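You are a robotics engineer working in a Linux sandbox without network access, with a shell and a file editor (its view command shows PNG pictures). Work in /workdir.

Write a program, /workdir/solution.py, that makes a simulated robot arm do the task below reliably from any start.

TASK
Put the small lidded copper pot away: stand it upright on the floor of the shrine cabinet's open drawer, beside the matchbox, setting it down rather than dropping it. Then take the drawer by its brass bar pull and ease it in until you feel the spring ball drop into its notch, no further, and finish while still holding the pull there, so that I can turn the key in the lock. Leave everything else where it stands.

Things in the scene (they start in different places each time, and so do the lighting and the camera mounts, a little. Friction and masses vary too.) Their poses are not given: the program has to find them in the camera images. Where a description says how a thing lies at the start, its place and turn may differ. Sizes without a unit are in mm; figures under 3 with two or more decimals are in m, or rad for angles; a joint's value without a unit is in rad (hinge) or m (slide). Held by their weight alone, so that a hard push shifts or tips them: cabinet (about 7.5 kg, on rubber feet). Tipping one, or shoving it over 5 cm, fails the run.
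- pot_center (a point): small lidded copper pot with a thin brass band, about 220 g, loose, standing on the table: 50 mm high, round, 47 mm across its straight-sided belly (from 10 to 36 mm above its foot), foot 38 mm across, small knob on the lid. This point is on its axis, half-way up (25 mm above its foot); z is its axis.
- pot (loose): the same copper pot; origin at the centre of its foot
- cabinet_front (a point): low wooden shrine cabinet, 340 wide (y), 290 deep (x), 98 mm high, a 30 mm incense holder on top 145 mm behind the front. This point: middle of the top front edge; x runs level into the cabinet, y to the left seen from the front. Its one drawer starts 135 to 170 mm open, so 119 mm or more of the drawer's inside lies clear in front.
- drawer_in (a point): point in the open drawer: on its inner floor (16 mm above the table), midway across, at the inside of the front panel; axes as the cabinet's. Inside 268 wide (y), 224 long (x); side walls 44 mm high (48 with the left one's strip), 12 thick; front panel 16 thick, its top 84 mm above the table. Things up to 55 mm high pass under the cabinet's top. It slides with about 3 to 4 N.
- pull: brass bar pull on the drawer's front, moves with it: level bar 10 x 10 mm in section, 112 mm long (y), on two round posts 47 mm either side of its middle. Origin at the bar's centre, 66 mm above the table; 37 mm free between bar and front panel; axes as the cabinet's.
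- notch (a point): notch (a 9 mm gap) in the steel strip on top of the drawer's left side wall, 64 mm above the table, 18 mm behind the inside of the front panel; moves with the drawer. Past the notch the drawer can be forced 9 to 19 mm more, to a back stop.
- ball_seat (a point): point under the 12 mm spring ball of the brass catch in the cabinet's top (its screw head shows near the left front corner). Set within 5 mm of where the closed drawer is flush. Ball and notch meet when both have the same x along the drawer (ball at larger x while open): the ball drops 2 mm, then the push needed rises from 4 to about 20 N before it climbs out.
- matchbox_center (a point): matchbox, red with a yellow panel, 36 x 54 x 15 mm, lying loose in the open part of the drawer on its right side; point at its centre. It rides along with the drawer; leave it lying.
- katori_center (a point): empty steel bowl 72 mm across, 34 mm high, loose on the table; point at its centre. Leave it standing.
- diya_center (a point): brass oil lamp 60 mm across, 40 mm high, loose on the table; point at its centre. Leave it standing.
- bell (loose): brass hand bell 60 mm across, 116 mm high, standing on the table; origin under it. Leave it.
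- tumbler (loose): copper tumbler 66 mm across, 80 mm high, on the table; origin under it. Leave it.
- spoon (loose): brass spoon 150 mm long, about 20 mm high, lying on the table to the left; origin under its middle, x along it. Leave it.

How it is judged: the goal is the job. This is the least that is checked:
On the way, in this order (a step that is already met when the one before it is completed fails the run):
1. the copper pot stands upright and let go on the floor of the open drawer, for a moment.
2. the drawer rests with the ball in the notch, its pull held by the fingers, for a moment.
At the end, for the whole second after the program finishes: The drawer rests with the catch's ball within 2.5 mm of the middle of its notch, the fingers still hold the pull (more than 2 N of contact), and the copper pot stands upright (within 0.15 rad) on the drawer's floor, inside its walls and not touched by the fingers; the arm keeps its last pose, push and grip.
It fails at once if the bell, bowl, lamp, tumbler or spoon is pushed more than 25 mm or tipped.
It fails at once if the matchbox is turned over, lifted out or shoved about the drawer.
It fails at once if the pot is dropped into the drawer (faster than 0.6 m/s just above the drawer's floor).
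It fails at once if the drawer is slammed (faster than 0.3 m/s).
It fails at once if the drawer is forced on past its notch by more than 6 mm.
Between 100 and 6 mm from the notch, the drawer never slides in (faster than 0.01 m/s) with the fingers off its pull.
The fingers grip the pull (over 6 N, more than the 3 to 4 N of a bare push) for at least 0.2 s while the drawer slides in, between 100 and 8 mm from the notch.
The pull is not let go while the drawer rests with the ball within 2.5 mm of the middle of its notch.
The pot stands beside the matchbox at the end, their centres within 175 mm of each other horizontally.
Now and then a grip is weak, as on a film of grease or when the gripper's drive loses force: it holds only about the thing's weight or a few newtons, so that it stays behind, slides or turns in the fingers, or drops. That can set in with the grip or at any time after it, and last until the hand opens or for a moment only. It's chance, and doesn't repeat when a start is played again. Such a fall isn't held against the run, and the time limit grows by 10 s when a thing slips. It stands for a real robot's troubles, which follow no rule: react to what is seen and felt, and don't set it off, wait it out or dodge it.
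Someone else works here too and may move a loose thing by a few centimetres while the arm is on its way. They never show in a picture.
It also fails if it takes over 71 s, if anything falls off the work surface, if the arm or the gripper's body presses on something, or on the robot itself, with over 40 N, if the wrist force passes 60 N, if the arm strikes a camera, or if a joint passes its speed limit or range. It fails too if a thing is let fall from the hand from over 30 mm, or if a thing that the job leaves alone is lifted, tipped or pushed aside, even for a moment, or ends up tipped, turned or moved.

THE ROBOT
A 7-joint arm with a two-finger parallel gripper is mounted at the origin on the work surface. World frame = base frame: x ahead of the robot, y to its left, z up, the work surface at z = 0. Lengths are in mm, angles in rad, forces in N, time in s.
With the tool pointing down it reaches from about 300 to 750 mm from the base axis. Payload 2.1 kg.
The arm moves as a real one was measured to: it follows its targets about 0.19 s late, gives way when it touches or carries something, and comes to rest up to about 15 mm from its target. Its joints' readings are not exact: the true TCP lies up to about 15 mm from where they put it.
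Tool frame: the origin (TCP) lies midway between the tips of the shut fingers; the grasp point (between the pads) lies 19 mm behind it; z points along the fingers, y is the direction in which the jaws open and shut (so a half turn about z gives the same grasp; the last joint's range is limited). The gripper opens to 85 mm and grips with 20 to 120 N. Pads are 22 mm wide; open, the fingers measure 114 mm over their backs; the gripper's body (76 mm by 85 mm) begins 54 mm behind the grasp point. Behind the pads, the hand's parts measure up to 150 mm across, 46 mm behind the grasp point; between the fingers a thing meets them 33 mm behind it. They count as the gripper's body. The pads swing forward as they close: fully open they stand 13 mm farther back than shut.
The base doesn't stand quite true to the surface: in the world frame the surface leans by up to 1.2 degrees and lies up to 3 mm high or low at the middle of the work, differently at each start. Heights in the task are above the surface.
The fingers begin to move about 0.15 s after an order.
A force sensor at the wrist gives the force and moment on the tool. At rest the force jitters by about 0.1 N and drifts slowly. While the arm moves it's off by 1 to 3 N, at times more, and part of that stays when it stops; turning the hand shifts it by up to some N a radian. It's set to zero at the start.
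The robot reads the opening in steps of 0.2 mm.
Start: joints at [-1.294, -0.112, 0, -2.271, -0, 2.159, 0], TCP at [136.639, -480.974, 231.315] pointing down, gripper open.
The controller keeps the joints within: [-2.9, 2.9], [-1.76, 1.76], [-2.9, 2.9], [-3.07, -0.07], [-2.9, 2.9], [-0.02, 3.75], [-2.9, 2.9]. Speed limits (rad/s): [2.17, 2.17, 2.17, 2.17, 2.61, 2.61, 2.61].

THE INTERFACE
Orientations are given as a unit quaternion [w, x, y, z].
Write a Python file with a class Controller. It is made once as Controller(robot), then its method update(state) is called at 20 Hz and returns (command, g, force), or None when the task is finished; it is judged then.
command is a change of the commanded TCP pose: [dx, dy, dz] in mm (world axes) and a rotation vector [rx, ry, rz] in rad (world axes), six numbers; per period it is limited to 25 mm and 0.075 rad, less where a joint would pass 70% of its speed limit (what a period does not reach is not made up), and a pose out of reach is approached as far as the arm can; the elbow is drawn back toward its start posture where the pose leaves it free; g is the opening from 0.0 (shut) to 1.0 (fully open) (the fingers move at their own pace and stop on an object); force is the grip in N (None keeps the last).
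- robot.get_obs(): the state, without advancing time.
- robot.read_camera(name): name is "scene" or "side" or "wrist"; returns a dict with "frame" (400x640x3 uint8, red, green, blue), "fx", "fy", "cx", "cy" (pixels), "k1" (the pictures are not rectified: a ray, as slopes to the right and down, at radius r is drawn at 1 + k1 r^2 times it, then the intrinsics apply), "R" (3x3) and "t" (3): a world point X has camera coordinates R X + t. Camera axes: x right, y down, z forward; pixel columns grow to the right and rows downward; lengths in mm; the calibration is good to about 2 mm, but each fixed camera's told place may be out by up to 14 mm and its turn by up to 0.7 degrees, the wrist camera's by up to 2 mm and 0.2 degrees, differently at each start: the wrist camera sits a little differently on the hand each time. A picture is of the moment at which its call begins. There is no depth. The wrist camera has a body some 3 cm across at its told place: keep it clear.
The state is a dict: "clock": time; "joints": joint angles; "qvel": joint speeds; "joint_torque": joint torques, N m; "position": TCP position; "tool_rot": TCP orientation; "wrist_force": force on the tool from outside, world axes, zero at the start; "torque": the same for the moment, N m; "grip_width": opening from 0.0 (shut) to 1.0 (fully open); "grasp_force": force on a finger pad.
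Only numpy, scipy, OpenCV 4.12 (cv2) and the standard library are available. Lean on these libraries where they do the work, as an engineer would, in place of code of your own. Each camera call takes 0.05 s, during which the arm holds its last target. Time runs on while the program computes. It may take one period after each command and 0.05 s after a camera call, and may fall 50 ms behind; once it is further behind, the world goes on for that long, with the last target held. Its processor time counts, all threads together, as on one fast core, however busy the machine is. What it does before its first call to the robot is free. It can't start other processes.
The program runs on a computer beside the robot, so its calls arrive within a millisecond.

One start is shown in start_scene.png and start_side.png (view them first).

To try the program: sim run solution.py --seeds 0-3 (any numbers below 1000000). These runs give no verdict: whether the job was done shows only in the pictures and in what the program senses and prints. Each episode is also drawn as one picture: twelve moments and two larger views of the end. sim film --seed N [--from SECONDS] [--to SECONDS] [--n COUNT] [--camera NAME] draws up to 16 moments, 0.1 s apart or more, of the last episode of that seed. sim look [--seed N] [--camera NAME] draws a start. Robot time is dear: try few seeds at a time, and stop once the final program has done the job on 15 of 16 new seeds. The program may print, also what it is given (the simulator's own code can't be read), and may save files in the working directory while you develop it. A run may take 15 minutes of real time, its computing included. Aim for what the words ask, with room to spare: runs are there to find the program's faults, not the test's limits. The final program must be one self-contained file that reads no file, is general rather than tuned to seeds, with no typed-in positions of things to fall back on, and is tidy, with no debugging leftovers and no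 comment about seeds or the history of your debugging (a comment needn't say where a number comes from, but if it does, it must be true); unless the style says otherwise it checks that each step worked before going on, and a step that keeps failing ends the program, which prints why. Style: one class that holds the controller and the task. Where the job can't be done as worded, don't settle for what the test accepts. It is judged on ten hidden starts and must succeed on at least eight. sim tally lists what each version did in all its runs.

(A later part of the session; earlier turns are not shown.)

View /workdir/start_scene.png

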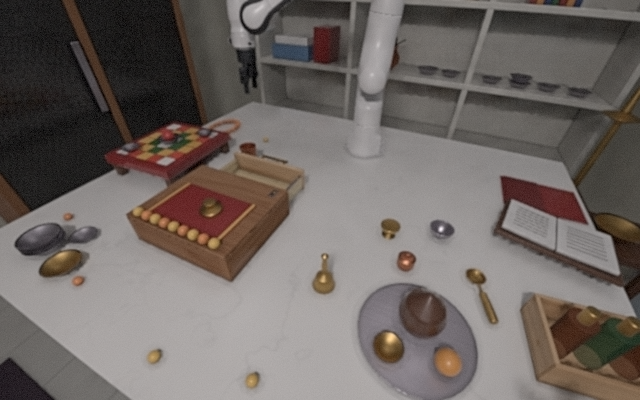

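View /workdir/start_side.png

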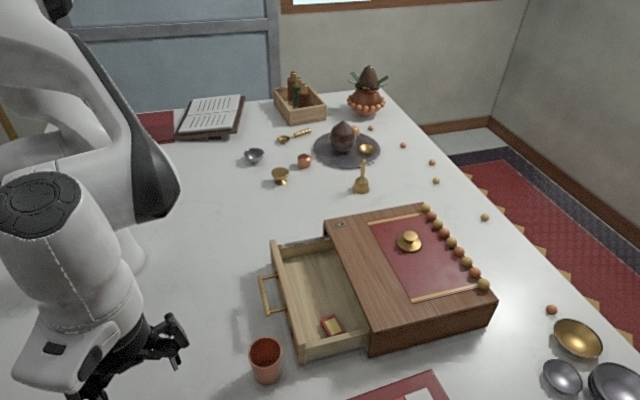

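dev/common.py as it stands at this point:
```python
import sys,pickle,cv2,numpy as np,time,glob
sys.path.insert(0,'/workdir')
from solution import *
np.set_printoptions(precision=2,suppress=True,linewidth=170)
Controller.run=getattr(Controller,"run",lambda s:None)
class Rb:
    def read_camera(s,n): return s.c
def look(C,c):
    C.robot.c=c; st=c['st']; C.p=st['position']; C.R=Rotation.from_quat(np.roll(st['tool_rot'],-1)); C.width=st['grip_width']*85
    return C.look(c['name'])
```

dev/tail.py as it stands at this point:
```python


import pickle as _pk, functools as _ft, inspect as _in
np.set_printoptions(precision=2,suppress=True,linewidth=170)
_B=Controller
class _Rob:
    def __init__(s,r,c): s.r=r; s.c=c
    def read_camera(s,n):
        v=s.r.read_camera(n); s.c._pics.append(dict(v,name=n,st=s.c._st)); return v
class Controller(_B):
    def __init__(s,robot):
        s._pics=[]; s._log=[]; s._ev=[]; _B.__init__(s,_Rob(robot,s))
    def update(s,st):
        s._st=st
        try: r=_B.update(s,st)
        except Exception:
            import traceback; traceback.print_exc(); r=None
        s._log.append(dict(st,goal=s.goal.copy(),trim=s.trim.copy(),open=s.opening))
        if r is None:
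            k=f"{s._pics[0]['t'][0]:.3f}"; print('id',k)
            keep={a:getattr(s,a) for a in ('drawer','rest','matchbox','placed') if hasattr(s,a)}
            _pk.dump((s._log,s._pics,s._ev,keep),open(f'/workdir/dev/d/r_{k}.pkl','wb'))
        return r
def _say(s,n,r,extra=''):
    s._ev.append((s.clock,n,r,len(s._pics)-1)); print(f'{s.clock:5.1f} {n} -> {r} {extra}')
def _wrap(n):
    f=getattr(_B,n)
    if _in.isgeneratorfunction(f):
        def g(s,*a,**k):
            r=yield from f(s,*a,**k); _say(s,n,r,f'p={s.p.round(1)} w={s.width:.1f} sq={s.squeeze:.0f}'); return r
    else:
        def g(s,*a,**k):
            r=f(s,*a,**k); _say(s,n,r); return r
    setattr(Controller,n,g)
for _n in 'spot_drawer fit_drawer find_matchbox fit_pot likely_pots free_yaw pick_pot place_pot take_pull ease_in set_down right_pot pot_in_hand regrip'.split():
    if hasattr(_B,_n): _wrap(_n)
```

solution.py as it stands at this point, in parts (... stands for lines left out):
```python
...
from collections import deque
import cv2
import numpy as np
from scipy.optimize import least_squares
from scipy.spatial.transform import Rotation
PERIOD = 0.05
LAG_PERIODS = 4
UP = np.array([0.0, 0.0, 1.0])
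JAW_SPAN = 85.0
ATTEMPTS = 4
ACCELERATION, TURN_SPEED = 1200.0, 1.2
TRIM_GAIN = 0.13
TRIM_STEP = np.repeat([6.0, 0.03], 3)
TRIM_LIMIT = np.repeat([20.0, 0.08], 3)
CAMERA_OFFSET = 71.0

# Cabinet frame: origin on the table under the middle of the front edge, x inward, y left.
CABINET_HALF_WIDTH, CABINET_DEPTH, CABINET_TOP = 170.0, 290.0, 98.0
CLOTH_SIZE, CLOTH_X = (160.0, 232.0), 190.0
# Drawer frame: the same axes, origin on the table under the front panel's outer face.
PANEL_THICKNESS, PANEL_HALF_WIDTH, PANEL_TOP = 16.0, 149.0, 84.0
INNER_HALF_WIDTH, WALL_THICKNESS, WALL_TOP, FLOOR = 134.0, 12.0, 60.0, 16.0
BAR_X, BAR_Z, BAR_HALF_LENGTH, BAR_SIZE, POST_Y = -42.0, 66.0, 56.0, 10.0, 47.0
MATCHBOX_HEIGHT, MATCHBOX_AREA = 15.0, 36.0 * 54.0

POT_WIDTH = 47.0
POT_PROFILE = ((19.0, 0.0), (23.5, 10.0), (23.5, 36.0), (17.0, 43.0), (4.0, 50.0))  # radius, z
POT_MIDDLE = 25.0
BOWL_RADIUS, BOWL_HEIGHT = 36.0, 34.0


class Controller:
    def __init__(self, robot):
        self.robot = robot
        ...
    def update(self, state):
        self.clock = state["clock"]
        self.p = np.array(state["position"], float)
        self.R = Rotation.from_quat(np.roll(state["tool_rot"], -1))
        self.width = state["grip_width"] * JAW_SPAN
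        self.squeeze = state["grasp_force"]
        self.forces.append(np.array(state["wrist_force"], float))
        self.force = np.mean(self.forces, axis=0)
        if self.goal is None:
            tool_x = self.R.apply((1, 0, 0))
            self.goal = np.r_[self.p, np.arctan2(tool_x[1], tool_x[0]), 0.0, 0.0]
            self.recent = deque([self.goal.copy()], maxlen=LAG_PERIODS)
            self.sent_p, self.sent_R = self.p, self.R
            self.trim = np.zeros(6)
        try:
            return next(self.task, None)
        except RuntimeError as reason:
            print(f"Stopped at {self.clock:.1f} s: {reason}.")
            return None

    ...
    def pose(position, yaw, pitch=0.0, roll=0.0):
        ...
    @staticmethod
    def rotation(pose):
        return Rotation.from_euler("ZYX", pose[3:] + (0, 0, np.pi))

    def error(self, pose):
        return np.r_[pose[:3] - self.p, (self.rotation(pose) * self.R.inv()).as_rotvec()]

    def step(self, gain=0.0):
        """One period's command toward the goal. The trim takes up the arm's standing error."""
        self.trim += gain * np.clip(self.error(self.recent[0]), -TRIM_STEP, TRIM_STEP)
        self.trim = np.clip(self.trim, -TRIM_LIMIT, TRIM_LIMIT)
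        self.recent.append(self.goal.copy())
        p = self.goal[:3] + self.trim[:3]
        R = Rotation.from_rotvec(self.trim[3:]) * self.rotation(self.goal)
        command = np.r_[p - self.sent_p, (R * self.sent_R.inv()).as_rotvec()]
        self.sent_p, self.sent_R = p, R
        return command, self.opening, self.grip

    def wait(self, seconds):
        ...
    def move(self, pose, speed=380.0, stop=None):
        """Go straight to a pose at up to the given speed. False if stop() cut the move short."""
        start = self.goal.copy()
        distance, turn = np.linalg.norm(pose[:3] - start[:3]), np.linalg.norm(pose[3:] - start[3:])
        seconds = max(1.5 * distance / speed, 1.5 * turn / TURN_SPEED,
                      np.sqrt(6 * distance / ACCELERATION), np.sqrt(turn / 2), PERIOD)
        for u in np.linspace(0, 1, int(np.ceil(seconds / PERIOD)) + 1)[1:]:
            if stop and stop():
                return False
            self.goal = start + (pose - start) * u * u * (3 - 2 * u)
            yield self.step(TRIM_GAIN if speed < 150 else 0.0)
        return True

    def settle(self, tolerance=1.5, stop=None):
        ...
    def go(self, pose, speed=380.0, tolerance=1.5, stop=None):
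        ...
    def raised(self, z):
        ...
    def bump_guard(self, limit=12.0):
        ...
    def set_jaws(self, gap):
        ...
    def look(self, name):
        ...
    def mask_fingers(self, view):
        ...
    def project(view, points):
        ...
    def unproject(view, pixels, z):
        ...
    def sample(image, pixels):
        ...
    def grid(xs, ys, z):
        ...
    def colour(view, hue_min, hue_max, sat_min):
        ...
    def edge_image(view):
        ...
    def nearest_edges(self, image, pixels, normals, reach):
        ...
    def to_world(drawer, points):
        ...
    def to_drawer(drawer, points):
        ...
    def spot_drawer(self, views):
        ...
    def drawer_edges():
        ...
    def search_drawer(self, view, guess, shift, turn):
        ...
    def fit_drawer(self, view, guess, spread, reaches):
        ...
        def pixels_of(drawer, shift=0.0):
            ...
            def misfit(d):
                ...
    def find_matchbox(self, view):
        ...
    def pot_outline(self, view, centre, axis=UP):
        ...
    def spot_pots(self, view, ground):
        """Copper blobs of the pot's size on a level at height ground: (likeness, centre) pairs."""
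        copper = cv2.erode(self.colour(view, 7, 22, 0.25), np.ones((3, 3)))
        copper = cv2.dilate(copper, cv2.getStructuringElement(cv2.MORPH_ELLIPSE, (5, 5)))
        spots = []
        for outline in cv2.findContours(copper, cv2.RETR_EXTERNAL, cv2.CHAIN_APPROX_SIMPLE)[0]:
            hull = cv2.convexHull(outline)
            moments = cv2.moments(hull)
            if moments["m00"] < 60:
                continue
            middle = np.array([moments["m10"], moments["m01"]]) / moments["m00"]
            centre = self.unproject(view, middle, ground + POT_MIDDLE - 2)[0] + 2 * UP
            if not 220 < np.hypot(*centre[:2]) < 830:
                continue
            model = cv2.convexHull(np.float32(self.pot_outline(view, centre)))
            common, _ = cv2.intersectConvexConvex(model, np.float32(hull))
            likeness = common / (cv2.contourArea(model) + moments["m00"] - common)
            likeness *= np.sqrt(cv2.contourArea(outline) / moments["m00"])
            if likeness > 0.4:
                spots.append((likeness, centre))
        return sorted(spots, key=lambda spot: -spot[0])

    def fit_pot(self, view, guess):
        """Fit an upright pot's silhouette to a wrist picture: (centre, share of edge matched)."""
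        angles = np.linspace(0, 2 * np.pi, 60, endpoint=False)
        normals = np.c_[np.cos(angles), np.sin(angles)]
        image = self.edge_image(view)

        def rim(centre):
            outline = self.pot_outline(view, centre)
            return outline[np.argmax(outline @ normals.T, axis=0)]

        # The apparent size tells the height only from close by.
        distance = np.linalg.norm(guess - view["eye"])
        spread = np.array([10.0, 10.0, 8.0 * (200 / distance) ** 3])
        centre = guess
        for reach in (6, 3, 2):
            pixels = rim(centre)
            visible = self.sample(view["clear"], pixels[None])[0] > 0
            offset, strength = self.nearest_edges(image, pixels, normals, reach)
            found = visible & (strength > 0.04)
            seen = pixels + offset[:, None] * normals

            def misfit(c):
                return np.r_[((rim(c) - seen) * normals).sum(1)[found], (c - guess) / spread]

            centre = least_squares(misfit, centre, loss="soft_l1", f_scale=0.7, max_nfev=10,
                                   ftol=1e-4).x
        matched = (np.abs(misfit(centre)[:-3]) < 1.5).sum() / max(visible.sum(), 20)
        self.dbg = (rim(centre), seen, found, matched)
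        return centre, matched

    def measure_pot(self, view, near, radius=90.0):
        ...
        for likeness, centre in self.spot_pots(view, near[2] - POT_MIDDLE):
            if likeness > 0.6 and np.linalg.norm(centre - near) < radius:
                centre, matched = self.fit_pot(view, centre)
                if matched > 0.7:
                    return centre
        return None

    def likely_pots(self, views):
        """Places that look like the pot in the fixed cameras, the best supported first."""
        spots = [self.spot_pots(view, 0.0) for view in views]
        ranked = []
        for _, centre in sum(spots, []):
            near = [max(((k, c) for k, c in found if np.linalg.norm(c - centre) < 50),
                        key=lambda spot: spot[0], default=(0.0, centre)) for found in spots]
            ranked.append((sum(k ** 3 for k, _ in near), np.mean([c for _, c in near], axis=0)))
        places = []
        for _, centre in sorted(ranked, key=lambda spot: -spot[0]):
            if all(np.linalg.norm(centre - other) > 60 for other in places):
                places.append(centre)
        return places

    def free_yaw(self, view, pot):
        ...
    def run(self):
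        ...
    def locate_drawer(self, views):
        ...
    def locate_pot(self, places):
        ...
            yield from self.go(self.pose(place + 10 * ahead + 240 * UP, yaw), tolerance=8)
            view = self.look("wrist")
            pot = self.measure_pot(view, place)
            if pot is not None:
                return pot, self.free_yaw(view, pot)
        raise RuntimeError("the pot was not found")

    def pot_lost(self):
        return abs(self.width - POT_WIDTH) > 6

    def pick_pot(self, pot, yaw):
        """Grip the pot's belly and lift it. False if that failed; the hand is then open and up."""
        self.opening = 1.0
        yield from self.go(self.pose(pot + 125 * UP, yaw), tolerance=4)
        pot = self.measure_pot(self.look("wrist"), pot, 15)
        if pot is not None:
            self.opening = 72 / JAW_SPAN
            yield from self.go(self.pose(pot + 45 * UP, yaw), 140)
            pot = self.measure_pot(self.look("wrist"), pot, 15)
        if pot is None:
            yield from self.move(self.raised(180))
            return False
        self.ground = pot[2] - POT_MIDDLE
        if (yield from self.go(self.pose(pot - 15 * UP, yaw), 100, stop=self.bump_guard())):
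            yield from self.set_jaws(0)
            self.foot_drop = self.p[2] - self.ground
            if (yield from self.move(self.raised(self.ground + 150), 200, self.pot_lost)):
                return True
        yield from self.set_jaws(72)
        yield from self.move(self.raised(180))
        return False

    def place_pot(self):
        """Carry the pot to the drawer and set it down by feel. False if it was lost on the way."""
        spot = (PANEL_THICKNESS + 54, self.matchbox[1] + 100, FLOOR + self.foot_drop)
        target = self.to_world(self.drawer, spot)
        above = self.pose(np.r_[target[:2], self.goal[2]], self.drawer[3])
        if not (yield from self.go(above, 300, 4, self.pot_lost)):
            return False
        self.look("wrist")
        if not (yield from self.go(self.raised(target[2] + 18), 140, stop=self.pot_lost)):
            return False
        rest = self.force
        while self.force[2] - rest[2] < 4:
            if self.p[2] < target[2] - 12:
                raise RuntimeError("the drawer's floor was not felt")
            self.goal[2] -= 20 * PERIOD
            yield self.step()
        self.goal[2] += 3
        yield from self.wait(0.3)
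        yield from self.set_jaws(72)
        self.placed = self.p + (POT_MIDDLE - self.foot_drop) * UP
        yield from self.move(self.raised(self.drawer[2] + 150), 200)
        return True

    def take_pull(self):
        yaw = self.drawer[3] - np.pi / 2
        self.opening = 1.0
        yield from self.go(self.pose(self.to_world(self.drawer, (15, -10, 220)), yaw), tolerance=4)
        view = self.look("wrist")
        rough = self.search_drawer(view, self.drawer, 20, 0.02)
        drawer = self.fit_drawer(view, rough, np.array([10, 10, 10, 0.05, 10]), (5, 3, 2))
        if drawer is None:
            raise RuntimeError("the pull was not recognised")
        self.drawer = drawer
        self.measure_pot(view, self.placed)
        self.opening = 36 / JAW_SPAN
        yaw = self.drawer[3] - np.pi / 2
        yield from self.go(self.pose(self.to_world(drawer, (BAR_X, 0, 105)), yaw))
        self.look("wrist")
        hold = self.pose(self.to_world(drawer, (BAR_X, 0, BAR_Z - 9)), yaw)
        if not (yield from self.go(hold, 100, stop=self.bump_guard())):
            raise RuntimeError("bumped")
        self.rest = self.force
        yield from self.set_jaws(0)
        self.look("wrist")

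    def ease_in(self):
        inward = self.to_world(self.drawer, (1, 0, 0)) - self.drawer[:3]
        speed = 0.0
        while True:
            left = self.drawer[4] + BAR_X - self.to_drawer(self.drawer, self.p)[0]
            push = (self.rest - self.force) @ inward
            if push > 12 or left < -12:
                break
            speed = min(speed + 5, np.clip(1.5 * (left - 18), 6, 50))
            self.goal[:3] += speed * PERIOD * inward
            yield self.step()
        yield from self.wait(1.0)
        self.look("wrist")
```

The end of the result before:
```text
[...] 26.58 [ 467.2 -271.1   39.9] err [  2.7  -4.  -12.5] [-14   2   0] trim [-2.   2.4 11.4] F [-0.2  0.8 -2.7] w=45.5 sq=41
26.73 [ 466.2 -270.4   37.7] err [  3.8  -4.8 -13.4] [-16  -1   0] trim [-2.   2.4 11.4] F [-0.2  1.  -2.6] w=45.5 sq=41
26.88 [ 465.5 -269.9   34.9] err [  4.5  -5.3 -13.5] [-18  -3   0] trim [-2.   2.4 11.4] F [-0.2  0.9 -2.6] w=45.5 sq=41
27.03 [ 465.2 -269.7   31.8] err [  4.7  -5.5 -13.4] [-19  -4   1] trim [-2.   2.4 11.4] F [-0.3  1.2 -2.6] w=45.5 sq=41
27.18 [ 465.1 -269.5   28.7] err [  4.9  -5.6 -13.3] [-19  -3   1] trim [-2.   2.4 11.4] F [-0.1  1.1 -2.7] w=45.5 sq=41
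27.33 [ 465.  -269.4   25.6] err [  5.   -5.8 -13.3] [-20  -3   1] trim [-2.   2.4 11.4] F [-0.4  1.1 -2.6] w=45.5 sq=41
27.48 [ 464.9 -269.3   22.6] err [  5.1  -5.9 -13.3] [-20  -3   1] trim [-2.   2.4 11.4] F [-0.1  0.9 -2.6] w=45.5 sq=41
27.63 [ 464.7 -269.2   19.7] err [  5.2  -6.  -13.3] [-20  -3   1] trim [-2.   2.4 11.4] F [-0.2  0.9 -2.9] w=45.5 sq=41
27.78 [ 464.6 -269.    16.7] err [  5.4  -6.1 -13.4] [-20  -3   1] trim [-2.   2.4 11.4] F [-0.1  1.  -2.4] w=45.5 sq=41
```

```bash
cd /workdir; cat > dev/fr.py <<'E'
from common import *
LINKS=((0,333,0),(0,0,-1),(0,316,1),(82.5,0,1),(-82.5,384,-1),(0,0,1),(88,0,1))
def jac(q,p):
    R=np.eye(3);o=np.zeros(3);c=[]
    for (a,d,al),t in zip(LINKS,q):
        o=o+R[:,0]*a; R=R@Rotation.from_euler('XZ',(al*np.pi/2,t)).as_matrix(); o=o+R[:,2]*d
        c.append(np.r_[np.cross(R[:,2],p-o),R[:,2]])
    return np.array(c).T,o+R[:,2]*107
D=[]
for s,tm in ((2,28),(3,31)):
    log,*_=pickle.load(open(f'dev/d/run_{s}.pkl','rb'))
    for i in range(6,len(log)):
        l=log[i]
        if l['clock']>tm: break
        R=Rotation.from_quat(np.roll(l['tool_rot'],-1)); J,fl=jac(l['joints'],l['position'])
        es=[]
        for k in (1,2,3,4,5,6):
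            m=log[i-k]; es.append(np.r_[m['goal'][:3]+m['trim'][:3]-l['position'],(Rotation.from_rotvec(m['trim'][3:])*Controller.rotation(m['goal'])*R.inv()).as_rotvec()])
        idx=[0,1,3,4,5,6]
        dq=np.array([np.linalg.solve(J[:,idx],e) for e in es])
        D.append((dq,l['qvel'][idx],l['joints'],l['clock']))
print(np.linalg.norm(fl-l['position']), D[200][2],D[-1][2])
dq=np.array([d[0] for d in D]); v=np.array([d[1] for d in D])
W,H=600,400; ims=[]
for j in range(6):
    im=np.full((H,W,3),255,np.uint8); cv2.line(im,(0,H//2),(W,H//2),(0,0,0)); cv2.line(im,(W//2,0),(W//2,H),(0,0,0))
    for a,b in zip(v[:,j],dq[:,3,j]): cv2.circle(im,(int(W/2+a*600),int(H/2-b*5000)),1,(200,0,0),-1)
    m=np.abs(v[:,j])>0.02
    A=np.c_[np.sign(v[m,j]),v[m,j],np.ones(m.sum())]; c=np.linalg.lstsq(A,dq[m,3,j],rcond=None)[0]; print(j,(c*1e3),1e3*np.std(A@c-dq[m,3,j]),m.sum())
    ims.append(im)
cv2.imwrite('m.png',np.vstack([np.hstack(ims[:3]),np.hstack(ims[3:])]))
E
python3 dev/fr.py
cat > dev/t5.py <<'E'
from common import *
log,pics,ev,keep=pickle.load(open(f'dev/d/run_3.pkl','rb'))
C=Controller(Rb()); V=[look(C,c) for c in pics]; ims=[]
for i,c in ((4,[546.68,162.18,14.07]),(5,[547.85,166.23,13.33]),(7,[533.13,-216.49,23.45])):
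    v=V[i]; o=C.pot_outline(v,np.array(c)); k=5; m=o.mean(0)-64
    im=cv2.warpAffine(v['frame'][...,::-1].copy(),np.float32([[k,0,-k*m[0]],[0,k,-k*m[1]]]),(640,640),flags=cv2.INTER_CUBIC)
    for p in ((o-m)*k).astype(int): cv2.circle(im,tuple(p),1,(0,255,0),-1)
    ims.append(im)
cv2.imwrite('m2.png',np.hstack(ims))
E
python3 dev/t5.py
```

View /workdir/m.png

View /workdir/m2.png

```text
172.69880233510045 [ 0.45  0.45  0.03 -1.43 -0.01  1.88  0.  ] [-0.43  0.18 -0.02 -2.45  0.01  2.64  1.12]
0 [-0.11 38.61  0.19] 3.0009931331010304 655
1 [10.61 99.01 -9.56] 13.167241430327833 650
2 [ 14.36 104.8    1.62] 15.621999800953654 573
3 [15.68 62.   -1.01] 5.575965561649307 243
4 [19.41 45.82 -4.7 ] 7.179732734926534 652
5 [17.85 48.99 -3.23] 8.366236458799095 456
```

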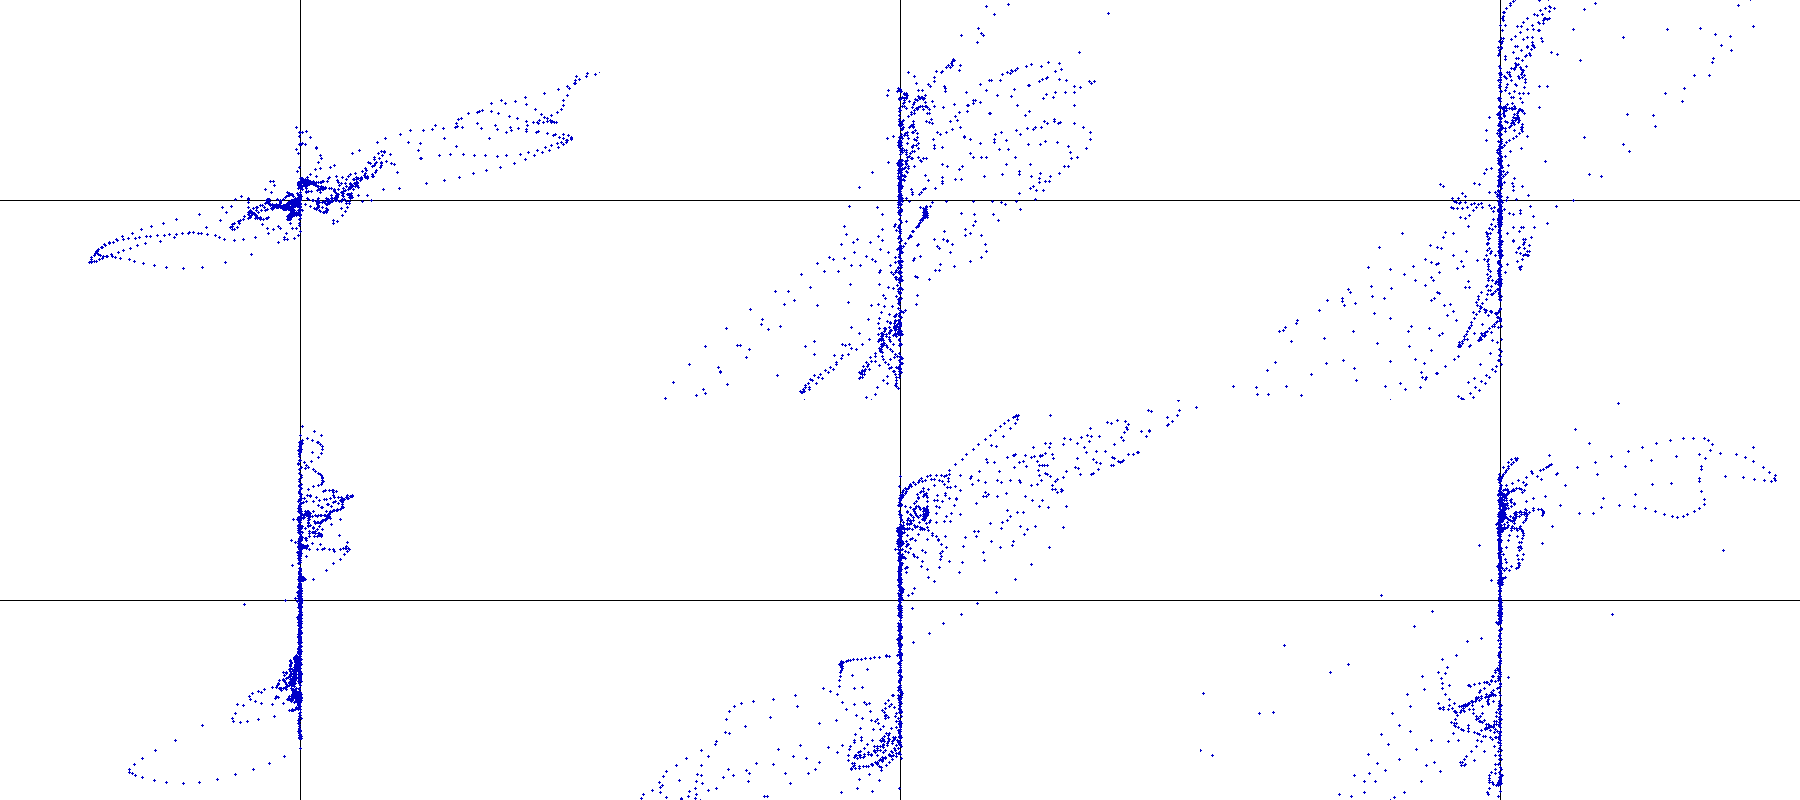

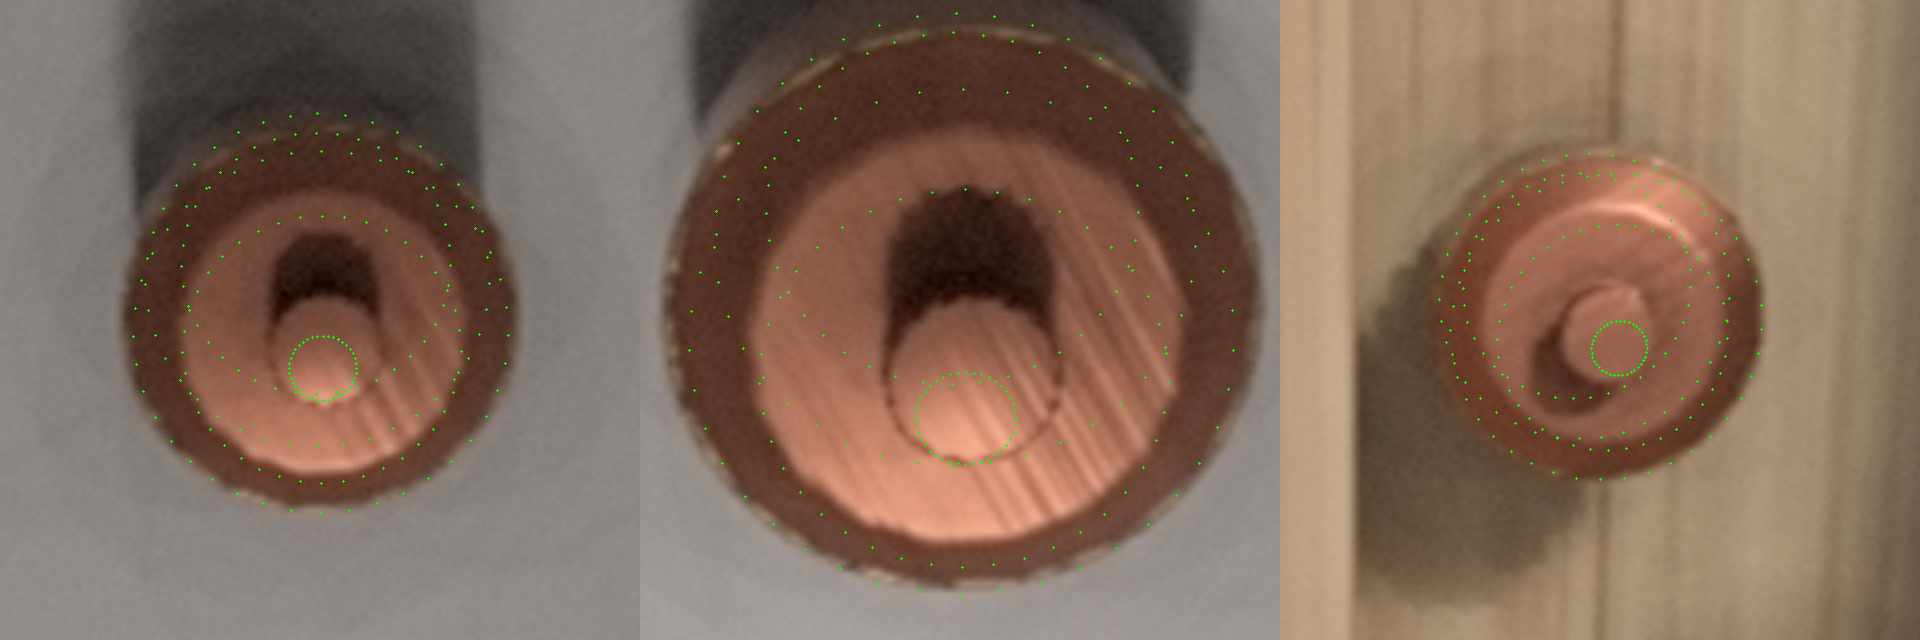

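```bash
cd /workdir; cat > dev/t6.py <<'E'
from common import *
import solution
log,pics,ev,keep=pickle.load(open(f'dev/d/run_3.pkl','rb'))
C=Controller(Rb()); V=[look(C,c) for c in pics]; ims=[]
st=pics[6]['st']; v=V[6]
k=4; m=np.array([220,180])
im=cv2.warpAffine(v['frame'][...,::-1].copy(),np.float32([[k,0,-k*m[0]],[0,k,-k*m[1]]]),(920,880),flags=cv2.INTER_CUBIC)
im=cv2.convertScaleAbs(im,alpha=1.4)
print(v['eye']-st['position'], st['position'])
cv2.imwrite('m.png',im)
E
python3 dev/t6.py
```

View /workdir/m.png

```text
[-71.82  -2.61 142.99] [ 545.76 -209.86  137.91]
```

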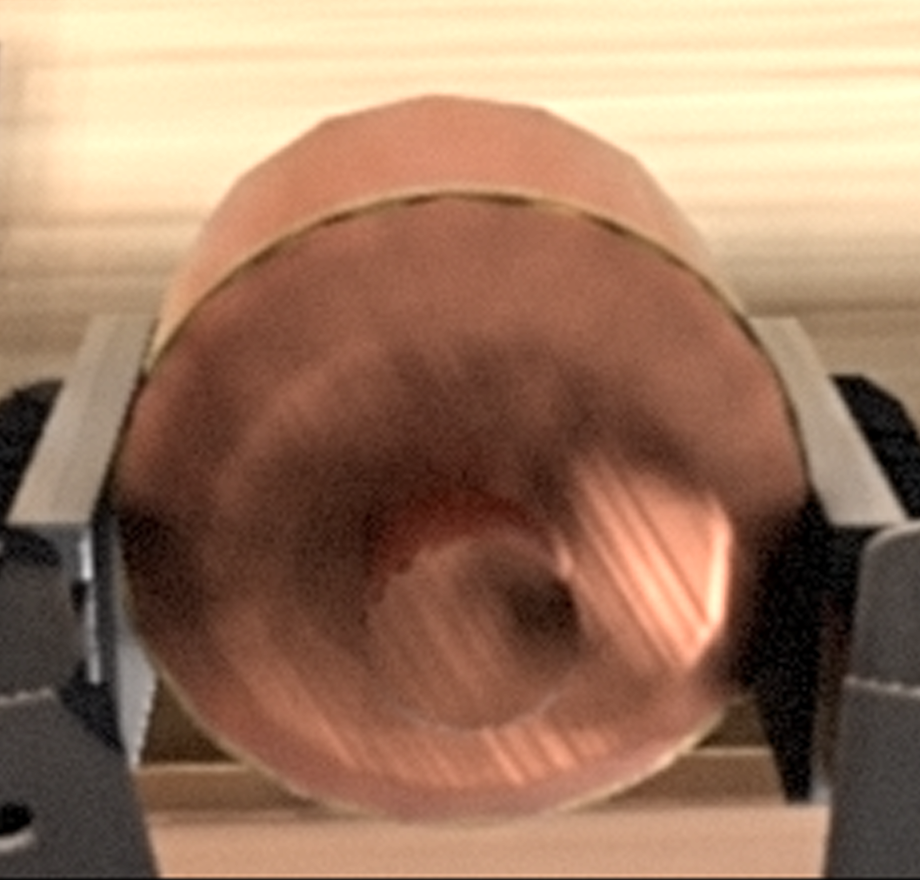

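```bash
cd /workdir; cat > dev/fr2.py <<'E'
from common import *
from scipy.optimize import least_squares
LINKS=((0,333,0),(0,0,-1),(0,316,1),(82.5,0,1),(-82.5,384,-1),(0,0,1),(88,0,1))
def jac(q,p):
    R=np.eye(3);o=np.zeros(3);c=[]
    for (a,d,al),t in zip(LINKS,q):
        o=o+R[:,0]*a; R=R@Rotation.from_euler('XZ',(al*np.pi/2,t)).as_matrix(); o=o+R[:,2]*d
        c.append(np.r_[np.cross(R[:,2],p-o),R[:,2]])
    return np.array(c).T
E=[];Js=[];V=[];S=[];A=[];F=[];T=[]
for s,tm in ((2,28),(3,31)):
    log,*_=pickle.load(open(f'dev/d/run_{s}.pkl','rb')); sg=np.zeros(7)
    for i in range(6,len(log)-1):
        l=log[i]; sg=np.clip(sg+(l['joints']-log[i-1]['joints'])/0.002,-1,1)
        if l['clock']>tm: break
        if np.linalg.norm(l['qvel'])<0.03 or np.linalg.norm(l['qvel'])>0.6: continue
        R=Rotation.from_quat(np.roll(l['tool_rot'],-1)); es=[]
        for k in (1,2,3,4):
            m=log[i-k]; es.append(np.r_[m['goal'][:3]+m['trim'][:3]-l['position'],(Rotation.from_rotvec(m['trim'][3:])*Controller.rotation(m['goal'])*R.inv()).as_rotvec()])
        E.append(es);Js.append(jac(l['joints'],l['position']));V.append(l['qvel']);S.append(sg*(np.abs(l['qvel'])>0.004));A.append((log[i+1]['qvel']-log[i-1]['qvel'])/0.1);F.append(-2.6*(l['grasp_force']>20));T.append(l['clock'])
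E,Js,V,S,A,F=map(np.array,(E,Js,V,S,A,F)); U=np.array([1e-3]*3+[1]*3); J=Js*U[:,None]; W=np.array([1,1,1,300,300,300])
Kq=np.array([40,30,50,25,35,25,10.])
def pred(x):
    K=np.einsum('nai,a,naj->nij',J,np.repeat(x[:2],3),J)+np.diag(Kq)
    tau=S*x[2:9]+V*x[9:16]+A*x[16:23]-J[:,2]*F[:,None]; tau[:,1]+=x[23]; tau[:,3]+=x[24]; tau[:,5]+=x[25]
    return np.einsum('nai,ni->na',Js,np.linalg.solve(K,tau[...,None])[...,0]+x[26]*V)
for k in range(4):
    x0=np.r_[400,15,[.5]*7,[2]*7,[.3]*7,0,0,0,.1]
    r=least_squares(lambda x:np.r_[((pred(x)-E[:,k])*W).ravel(),.1*(x-x0)[2:]],x0,loss='soft_l1',x_scale='jac')
    print(k,r.cost,((pred(r.x)-E[:,k])*W).std(0)); print(r.x[:2],'f',r.x[2:9],'d',r.x[9:16],'m',r.x[16:23],r.x[23:])
E
python3 dev/fr2.py
```

```text
0 7337.887076917218 [3.1  2.34 3.66 2.7  2.5  2.64]
[266.67   8.36] f [0.42 0.82 0.05 0.7  0.63 0.6  0.32] d [4.15 3.54 6.79 6.57 7.44 1.66 1.  ] m [3.45 2.36 3.61 1.4  0.78 0.19 0.23] [-0.55  0.26  0.04  0.14]
1 6286.379382058591 [2.86 2.06 2.72 2.44 2.32 2.37]
[298.95  10.19] f [0.49 0.81 0.09 0.74 0.66 0.61 0.34] d [1.64 3.7  4.58 5.64 7.21 1.37 0.8 ] m [2.22 1.88 2.77 0.95 0.51 0.1  0.09] [-0.66  0.37  0.07  0.1 ]
2 5706.0294041532625 [2.68 1.95 2.19 2.3  2.26 2.28]
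[326.62  11.03] f [0.51 0.76 0.06 0.78 0.66 0.62 0.35] d [0.21 4.35 3.58 4.88 7.06 1.14 0.69] m [ 1.21  1.35  1.94  0.54  0.26  0.01 -0.05] [-0.75  0.46  0.09  0.06]
3 5537.747939519495 [2.55 1.93 2.03 2.24 2.29 2.27]
[341.2   11.46] f [0.53 0.7  0.04 0.81 0.66 0.62 0.35] d [-0.65  4.96  3.24  4.38  6.9   0.95  0.6 ] m [ 0.62  0.85  1.44  0.2   0.1  -0.07 -0.15] [-0.81  0.51  0.1   0.02]
```

```bash
cd /workdir; python3 - <<'E'
s=open('solution.py').read()
def between(a,b,new):
    global s
    i=s.index(a); j=s.index(b,i) if b else len(s); s=s[:i]+new+s[j:]
s=s.replace('''CAMERA_OFFSET = 71.0
''','''# The arm's links (modified Denavit-Hartenberg a, d, alpha), and its springs and joint friction
# in SI units, as a model that reproduces how it trails its targets.
LINKS = ((0, 333, 0), (0, 0, -90), (0, 316, 90), (82.5, 0, 90), (-82.5, 384, -90), (0, 0, 90),
         (88, 0, 90))
TOOL_STIFFNESS = np.diag([330.0, 330.0, 330.0, 11.0, 11.0, 11.0])
JOINT_STIFFNESS = np.diag([40.0, 30.0, 50.0, 25.0, 35.0, 25.0, 10.0])
JOINT_FRICTION = np.array([0.45, 0.7, 0.1, 0.7, 0.55, 0.55, 0.3])
TO_SI = np.repeat([0.001, 1.0], 3)
''')
s=s.replace('''        self.width = state''','''        self.joints = state["joints"]
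        self.width = state''').replace('''            self.trim = np.zeros(6)
''','''            self.trim, self.sliding = np.zeros(6), np.zeros(7)
''')
between('    def step(self','    def wait(','''    def difference(self, a, b):
        return np.r_[a[:3] - b[:3], (self.rotation(a) * self.rotation(b).inv()).as_rotvec()]

    def jacobian(self):
        """The tool's twist per joint speed, in SI units."""
        twists = [(alpha, np.degrees(q)) for (_, _, alpha), q in zip(LINKS, self.joints)]
        R, origin, origins, axes = np.eye(3), np.zeros(3), [], []
        for (a, d, _), turn in zip(LINKS, Rotation.from_euler("XZ", twists, True).as_matrix()):
            origin, R = origin + a * R[:, 0], R @ turn
            origin = origin + d * R[:, 2]
            origins.append(origin)
            axes.append(R[:, 2])
        return np.c_[np.cross(axes, self.p - origins) / 1000, axes].T

    def friction_lead(self):
        """How far the target must lead the tool to overcome the friction in the joints."""
        J = self.jacobian()
        joint_step = np.linalg.pinv(J) @ (self.difference(self.goal, self.recent[-1]) * TO_SI)
        self.sliding = np.clip(self.sliding + joint_step / 0.002, -1, 1)
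        stiffness = J.T @ TOOL_STIFFNESS @ J + JOINT_STIFFNESS
        return J @ np.linalg.solve(stiffness, JOINT_FRICTION * self.sliding) / TO_SI

    def step(self, gain=0.0):
        """One period's command toward the goal. The trim takes up the arm's standing error."""
        error, travel = self.error(self.recent[0]), self.goal[:3] - self.recent[0][:3]
        error[:3] -= travel * (travel @ error[:3]) / (travel @ travel + 0.1)
        self.trim = np.clip(self.trim + gain * np.clip(error, -TRIM_STEP, TRIM_STEP),
                            -TRIM_LIMIT, TRIM_LIMIT)
        offset = self.trim + self.friction_lead()
        self.recent.append(self.goal.copy())
        p = self.goal[:3] + offset[:3]
        R = Rotation.from_rotvec(offset[3:]) * self.rotation(self.goal)
        command = np.r_[p - self.sent_p, (R * self.sent_R.inv()).as_rotvec()]
        self.sent_p, self.sent_R = p, R
        return command, self.opening, self.grip

''')
s=s.replace("TRIM_GAIN if speed < 150 else 0.0","TRIM_GAIN if speed <= 200 else 0.0")
s=s.replace("centre) pairs.","centre, hull).").replace("height ground: (likeness,","height ground: (likeness,")
s=s.replace("spots.append((likeness, centre))","spots.append((likeness, centre, hull[:, 0]))")
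between('    def fit_pot(','    def likely_pots','''    def fit_pot(self, view, guess, hull):
        """Fit the rim of an upright pot's belly to a wrist picture: (centre, share matched).

        Only the arc where the rim is the silhouette counts: the side below it is seen at a
        grazing angle and fades into the pot's own shadow.
        """
        angles = np.linspace(0, 2 * np.pi, 90, endpoint=False)
        normals = np.c_[np.cos(angles), np.sin(angles)]
        ring = np.c_[normals * POT_WIDTH / 2, np.full(len(angles), POT_RIM - POT_MIDDLE)]

        def farthest(pixels):
            return pixels[np.argmax(pixels @ normals.T, axis=0)]

        def rim(centre):
            return farthest(self.project(view, centre + ring))

        hidden = ((farthest(self.pot_outline(view, guess)) - rim(guess)) * normals).sum(1)
        normals = normals[(hidden < 0.7) & (self.sample(view["clear"], rim(guess)[None])[0] > 0)]
        if len(normals) < 25:
            return guess, 0.0
        # The apparent size tells the height only from close by.
        spread = np.array([10.0, 10.0, 8.0 * (200 / np.linalg.norm(guess - view["eye"])) ** 3])
        image = self.edge_image(view)
        centre, seen = guess, farthest(hull)
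        for reach in (None, 4, 2):
            if reach:
                pixels = rim(centre)
                seen = pixels + self.nearest_edges(image, pixels, normals, reach)[0][:, None] * normals

            def misfit(c):
                return np.r_[((rim(c) - seen) * normals).sum(1), (c - guess) / spread]

            centre = least_squares(misfit, centre, loss="soft_l1", f_scale=0.7, max_nfev=10,
                                   ftol=1e-4).x
        self.dbg = (rim(centre), seen)
        return centre, np.mean(np.abs(misfit(centre)[:-3]) < 1.0)

    def measure_pot(self, view, near, radius=90.0):
        """Centre of the upright pot seen within the radius of where it is expected, or None."""
        for likeness, centre, hull in self.spot_pots(view, near[2] - POT_MIDDLE):
            if likeness > 0.6 and np.linalg.norm(centre - near) < radius:
                centre, matched = self.fit_pot(view, centre, hull)
                if matched > 0.7:
                    return centre
        return None

''')
s=s.replace("POT_MIDDLE = 25.0","POT_MIDDLE, POT_RIM = 25.0, 36.0")
s=s.replace("spots = [self.spot_pots(view, 0.0) for view in views]","spots = [[spot[:2] for spot in self.spot_pots(view, 0.0)] for view in views]")
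between('    def pot_lost',None,'''    def pot_lost(self):
        return abs(self.width - POT_WIDTH) > 6

    def pick_pot(self, pot, yaw):
        """Grip the pot's belly and lift it. False if that failed; the hand is then open and up."""
        self.opening = 1.0
        yield from self.go(self.pose(pot + 125 * UP, yaw), tolerance=6)
        pot = self.measure_pot(self.look("wrist"), pot, 12)
        if pot is not None:
            self.opening = 72 / JAW_SPAN
            yield from self.go(self.pose(pot + 45 * UP, yaw), 140, 3)
            pot = self.measure_pot(self.look("wrist"), pot, 15)
        if pot is None:
            yield from self.move(self.raised(180), 200)
            return False
        self.ground = pot[2] - POT_MIDDLE
        if (yield from self.go(self.pose(pot - 15 * UP, yaw), 100, 2, self.bump_guard())):
            self.look("wrist")
            yield from self.set_jaws(0)
            self.foot_drop = self.p[2] - self.ground
            if (yield from self.move(self.raised(self.ground + 150), 150, self.pot_lost)):
                return True
        yield from self.set_jaws(72)
        yield from self.move(self.raised(180))
        return False

    def place_pot(self):
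        """Carry the pot to the drawer and set it down by feel. False if it was lost on the way."""
        spot = (PANEL_THICKNESS + 54, self.matchbox[1] + 100, FLOOR + self.foot_drop)
        target = self.to_world(self.drawer, spot)
        above = self.pose(np.r_[target[:2], self.goal[2]], self.drawer[3])
        if not (yield from self.go(above, 300, 4, self.pot_lost)):
            return False
        self.look("wrist")
        if not (yield from self.go(self.raised(target[2] + 28), 140, 4, self.pot_lost)):
            return False
        rest = self.force
        while self.force[2] - rest[2] < 3.5:
            if self.p[2] < target[2] - 14:
                raise RuntimeError("the drawer's floor was not felt")
            self.goal[2] -= 25 * PERIOD
            yield self.step(TRIM_GAIN)
        print("touch", self.p[2] - target[2])
        yield from self.wait(0.2)
        yield from self.set_jaws(72)
        self.placed = np.r_[self.p[:2], self.drawer[2] + FLOOR + POT_MIDDLE]
        yield from self.go(self.raised(self.drawer[2] + 135), 200, 8)
        return self.measure_pot(self.look("wrist"), self.placed, 30) is not None

    def take_pull(self):
        yaw = self.drawer[3] - np.pi / 2
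        self.opening = 1.0
        yield from self.go(self.pose(self.to_world(self.drawer, (15, -10, 220)), yaw), tolerance=6)
        view = self.look("wrist")
        rough = self.search_drawer(view, self.drawer, 20, 0.02)
        drawer = self.fit_drawer(view, rough, np.array([10, 10, 10, 0.05, 10]), (5, 3, 2))
        if drawer is None:
            raise RuntimeError("the pull was not recognised")
        self.drawer = drawer
        self.opening = 36 / JAW_SPAN
        yaw = self.drawer[3] - np.pi / 2
        yield from self.go(self.pose(self.to_world(drawer, (BAR_X, 0, 115)), yaw), 200, 3)
        hold = self.pose(self.to_world(drawer, (BAR_X, 0, BAR_Z - 9)), yaw)
        if not (yield from self.go(hold, 100, 2, self.bump_guard())):
            raise RuntimeError("bumped")
        self.look("wrist")
        self.rest = self.force
        yield from self.set_jaws(0)

    def ease_in(self):
        inward = self.to_world(self.drawer, (1, 0, 0)) - self.drawer[:3]
        speed = 0.0
        while True:
            left = self.drawer[4] + BAR_X - self.to_drawer(self.drawer, self.p)[0]
            push = (self.rest - self.force) @ inward
            if push > 11 or left < -12:
                break
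            speed = min(speed + 5, np.clip(1.5 * (left - 18), 8, 50))
            self.goal[:3] += speed * PERIOD * inward
            yield self.step()
        print("left", left)
        yield from self.wait(0.5)
        self.look("wrist")
''')
open('solution.py','w').write(s)
E
sed -i 's/trim=s.trim.copy()/trim=s.trim.copy(),sent=(s.sent_p,s.sent_R.as_quat())/' dev/tail.py
cat > dev/t5.py <<'E'
from common import *
for s,L in ((3,((3,[546,157,25]),(4,[546.68,162.18,25]),(5,[547.85,166.23,25]),(7,[533.13,-216.49,41]))),(2,((3,[610,311,25]),(-3,[626,310,25]),(-2,[626,310,25])))):
    log,pics,ev,keep=pickle.load(open(f'dev/d/run_{s}.pkl','rb'))
    C=Controller(Rb()); V=[look(C,c) for c in pics]
    for i,c in L:
        sp=C.spot_pots(V[i],c[2]-25)[0]; print(s,i,sp[:2],C.fit_pot(V[i],*sp[1:]),len(C.dbg[0]))
E
python3 dev/t5.py
```

```text
3 3 (np.float64(0.9404891313892777), array([546.51, 157.15,  25.  ])) (array([545.38, 156.2 ,  24.84]), np.float64(1.0)) 62
3 4 (np.float64(0.8956991975744246), array([545.3, 160.6,  25. ])) (array([543.28, 158.25,  26.19]), np.float64(1.0)) 56
3 5 (np.float64(0.8517915949456695), array([545.4 , 163.98,  25.  ])) (array([541.77, 159.61,  27.9 ]), np.float64(1.0)) 56
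3 7 (np.float64(0.8687601938278994), array([ 530.86, -213.48,   41.  ])) (array([ 529.99, -212.05,   38.4 ]), np.float64(1.0)) 57
2 3 (np.float64(0.9338821862992231), array([610.33, 310.4 ,  25.  ])) (array([608.92, 310.52,  24.93]), np.float64(1.0)) 62
2 -3 (np.float64(0.8712208866402888), array([624.94, 306.71,  25.  ])) (array([622.65, 303.37,  27.77]), np.float64(1.0)) 55
2 -2 (np.float64(0.8708742077818786), array([625.31, 309.76,  25.  ])) (array([621.43, 304.65,  30.21]), np.float64(1.0)) 55
```

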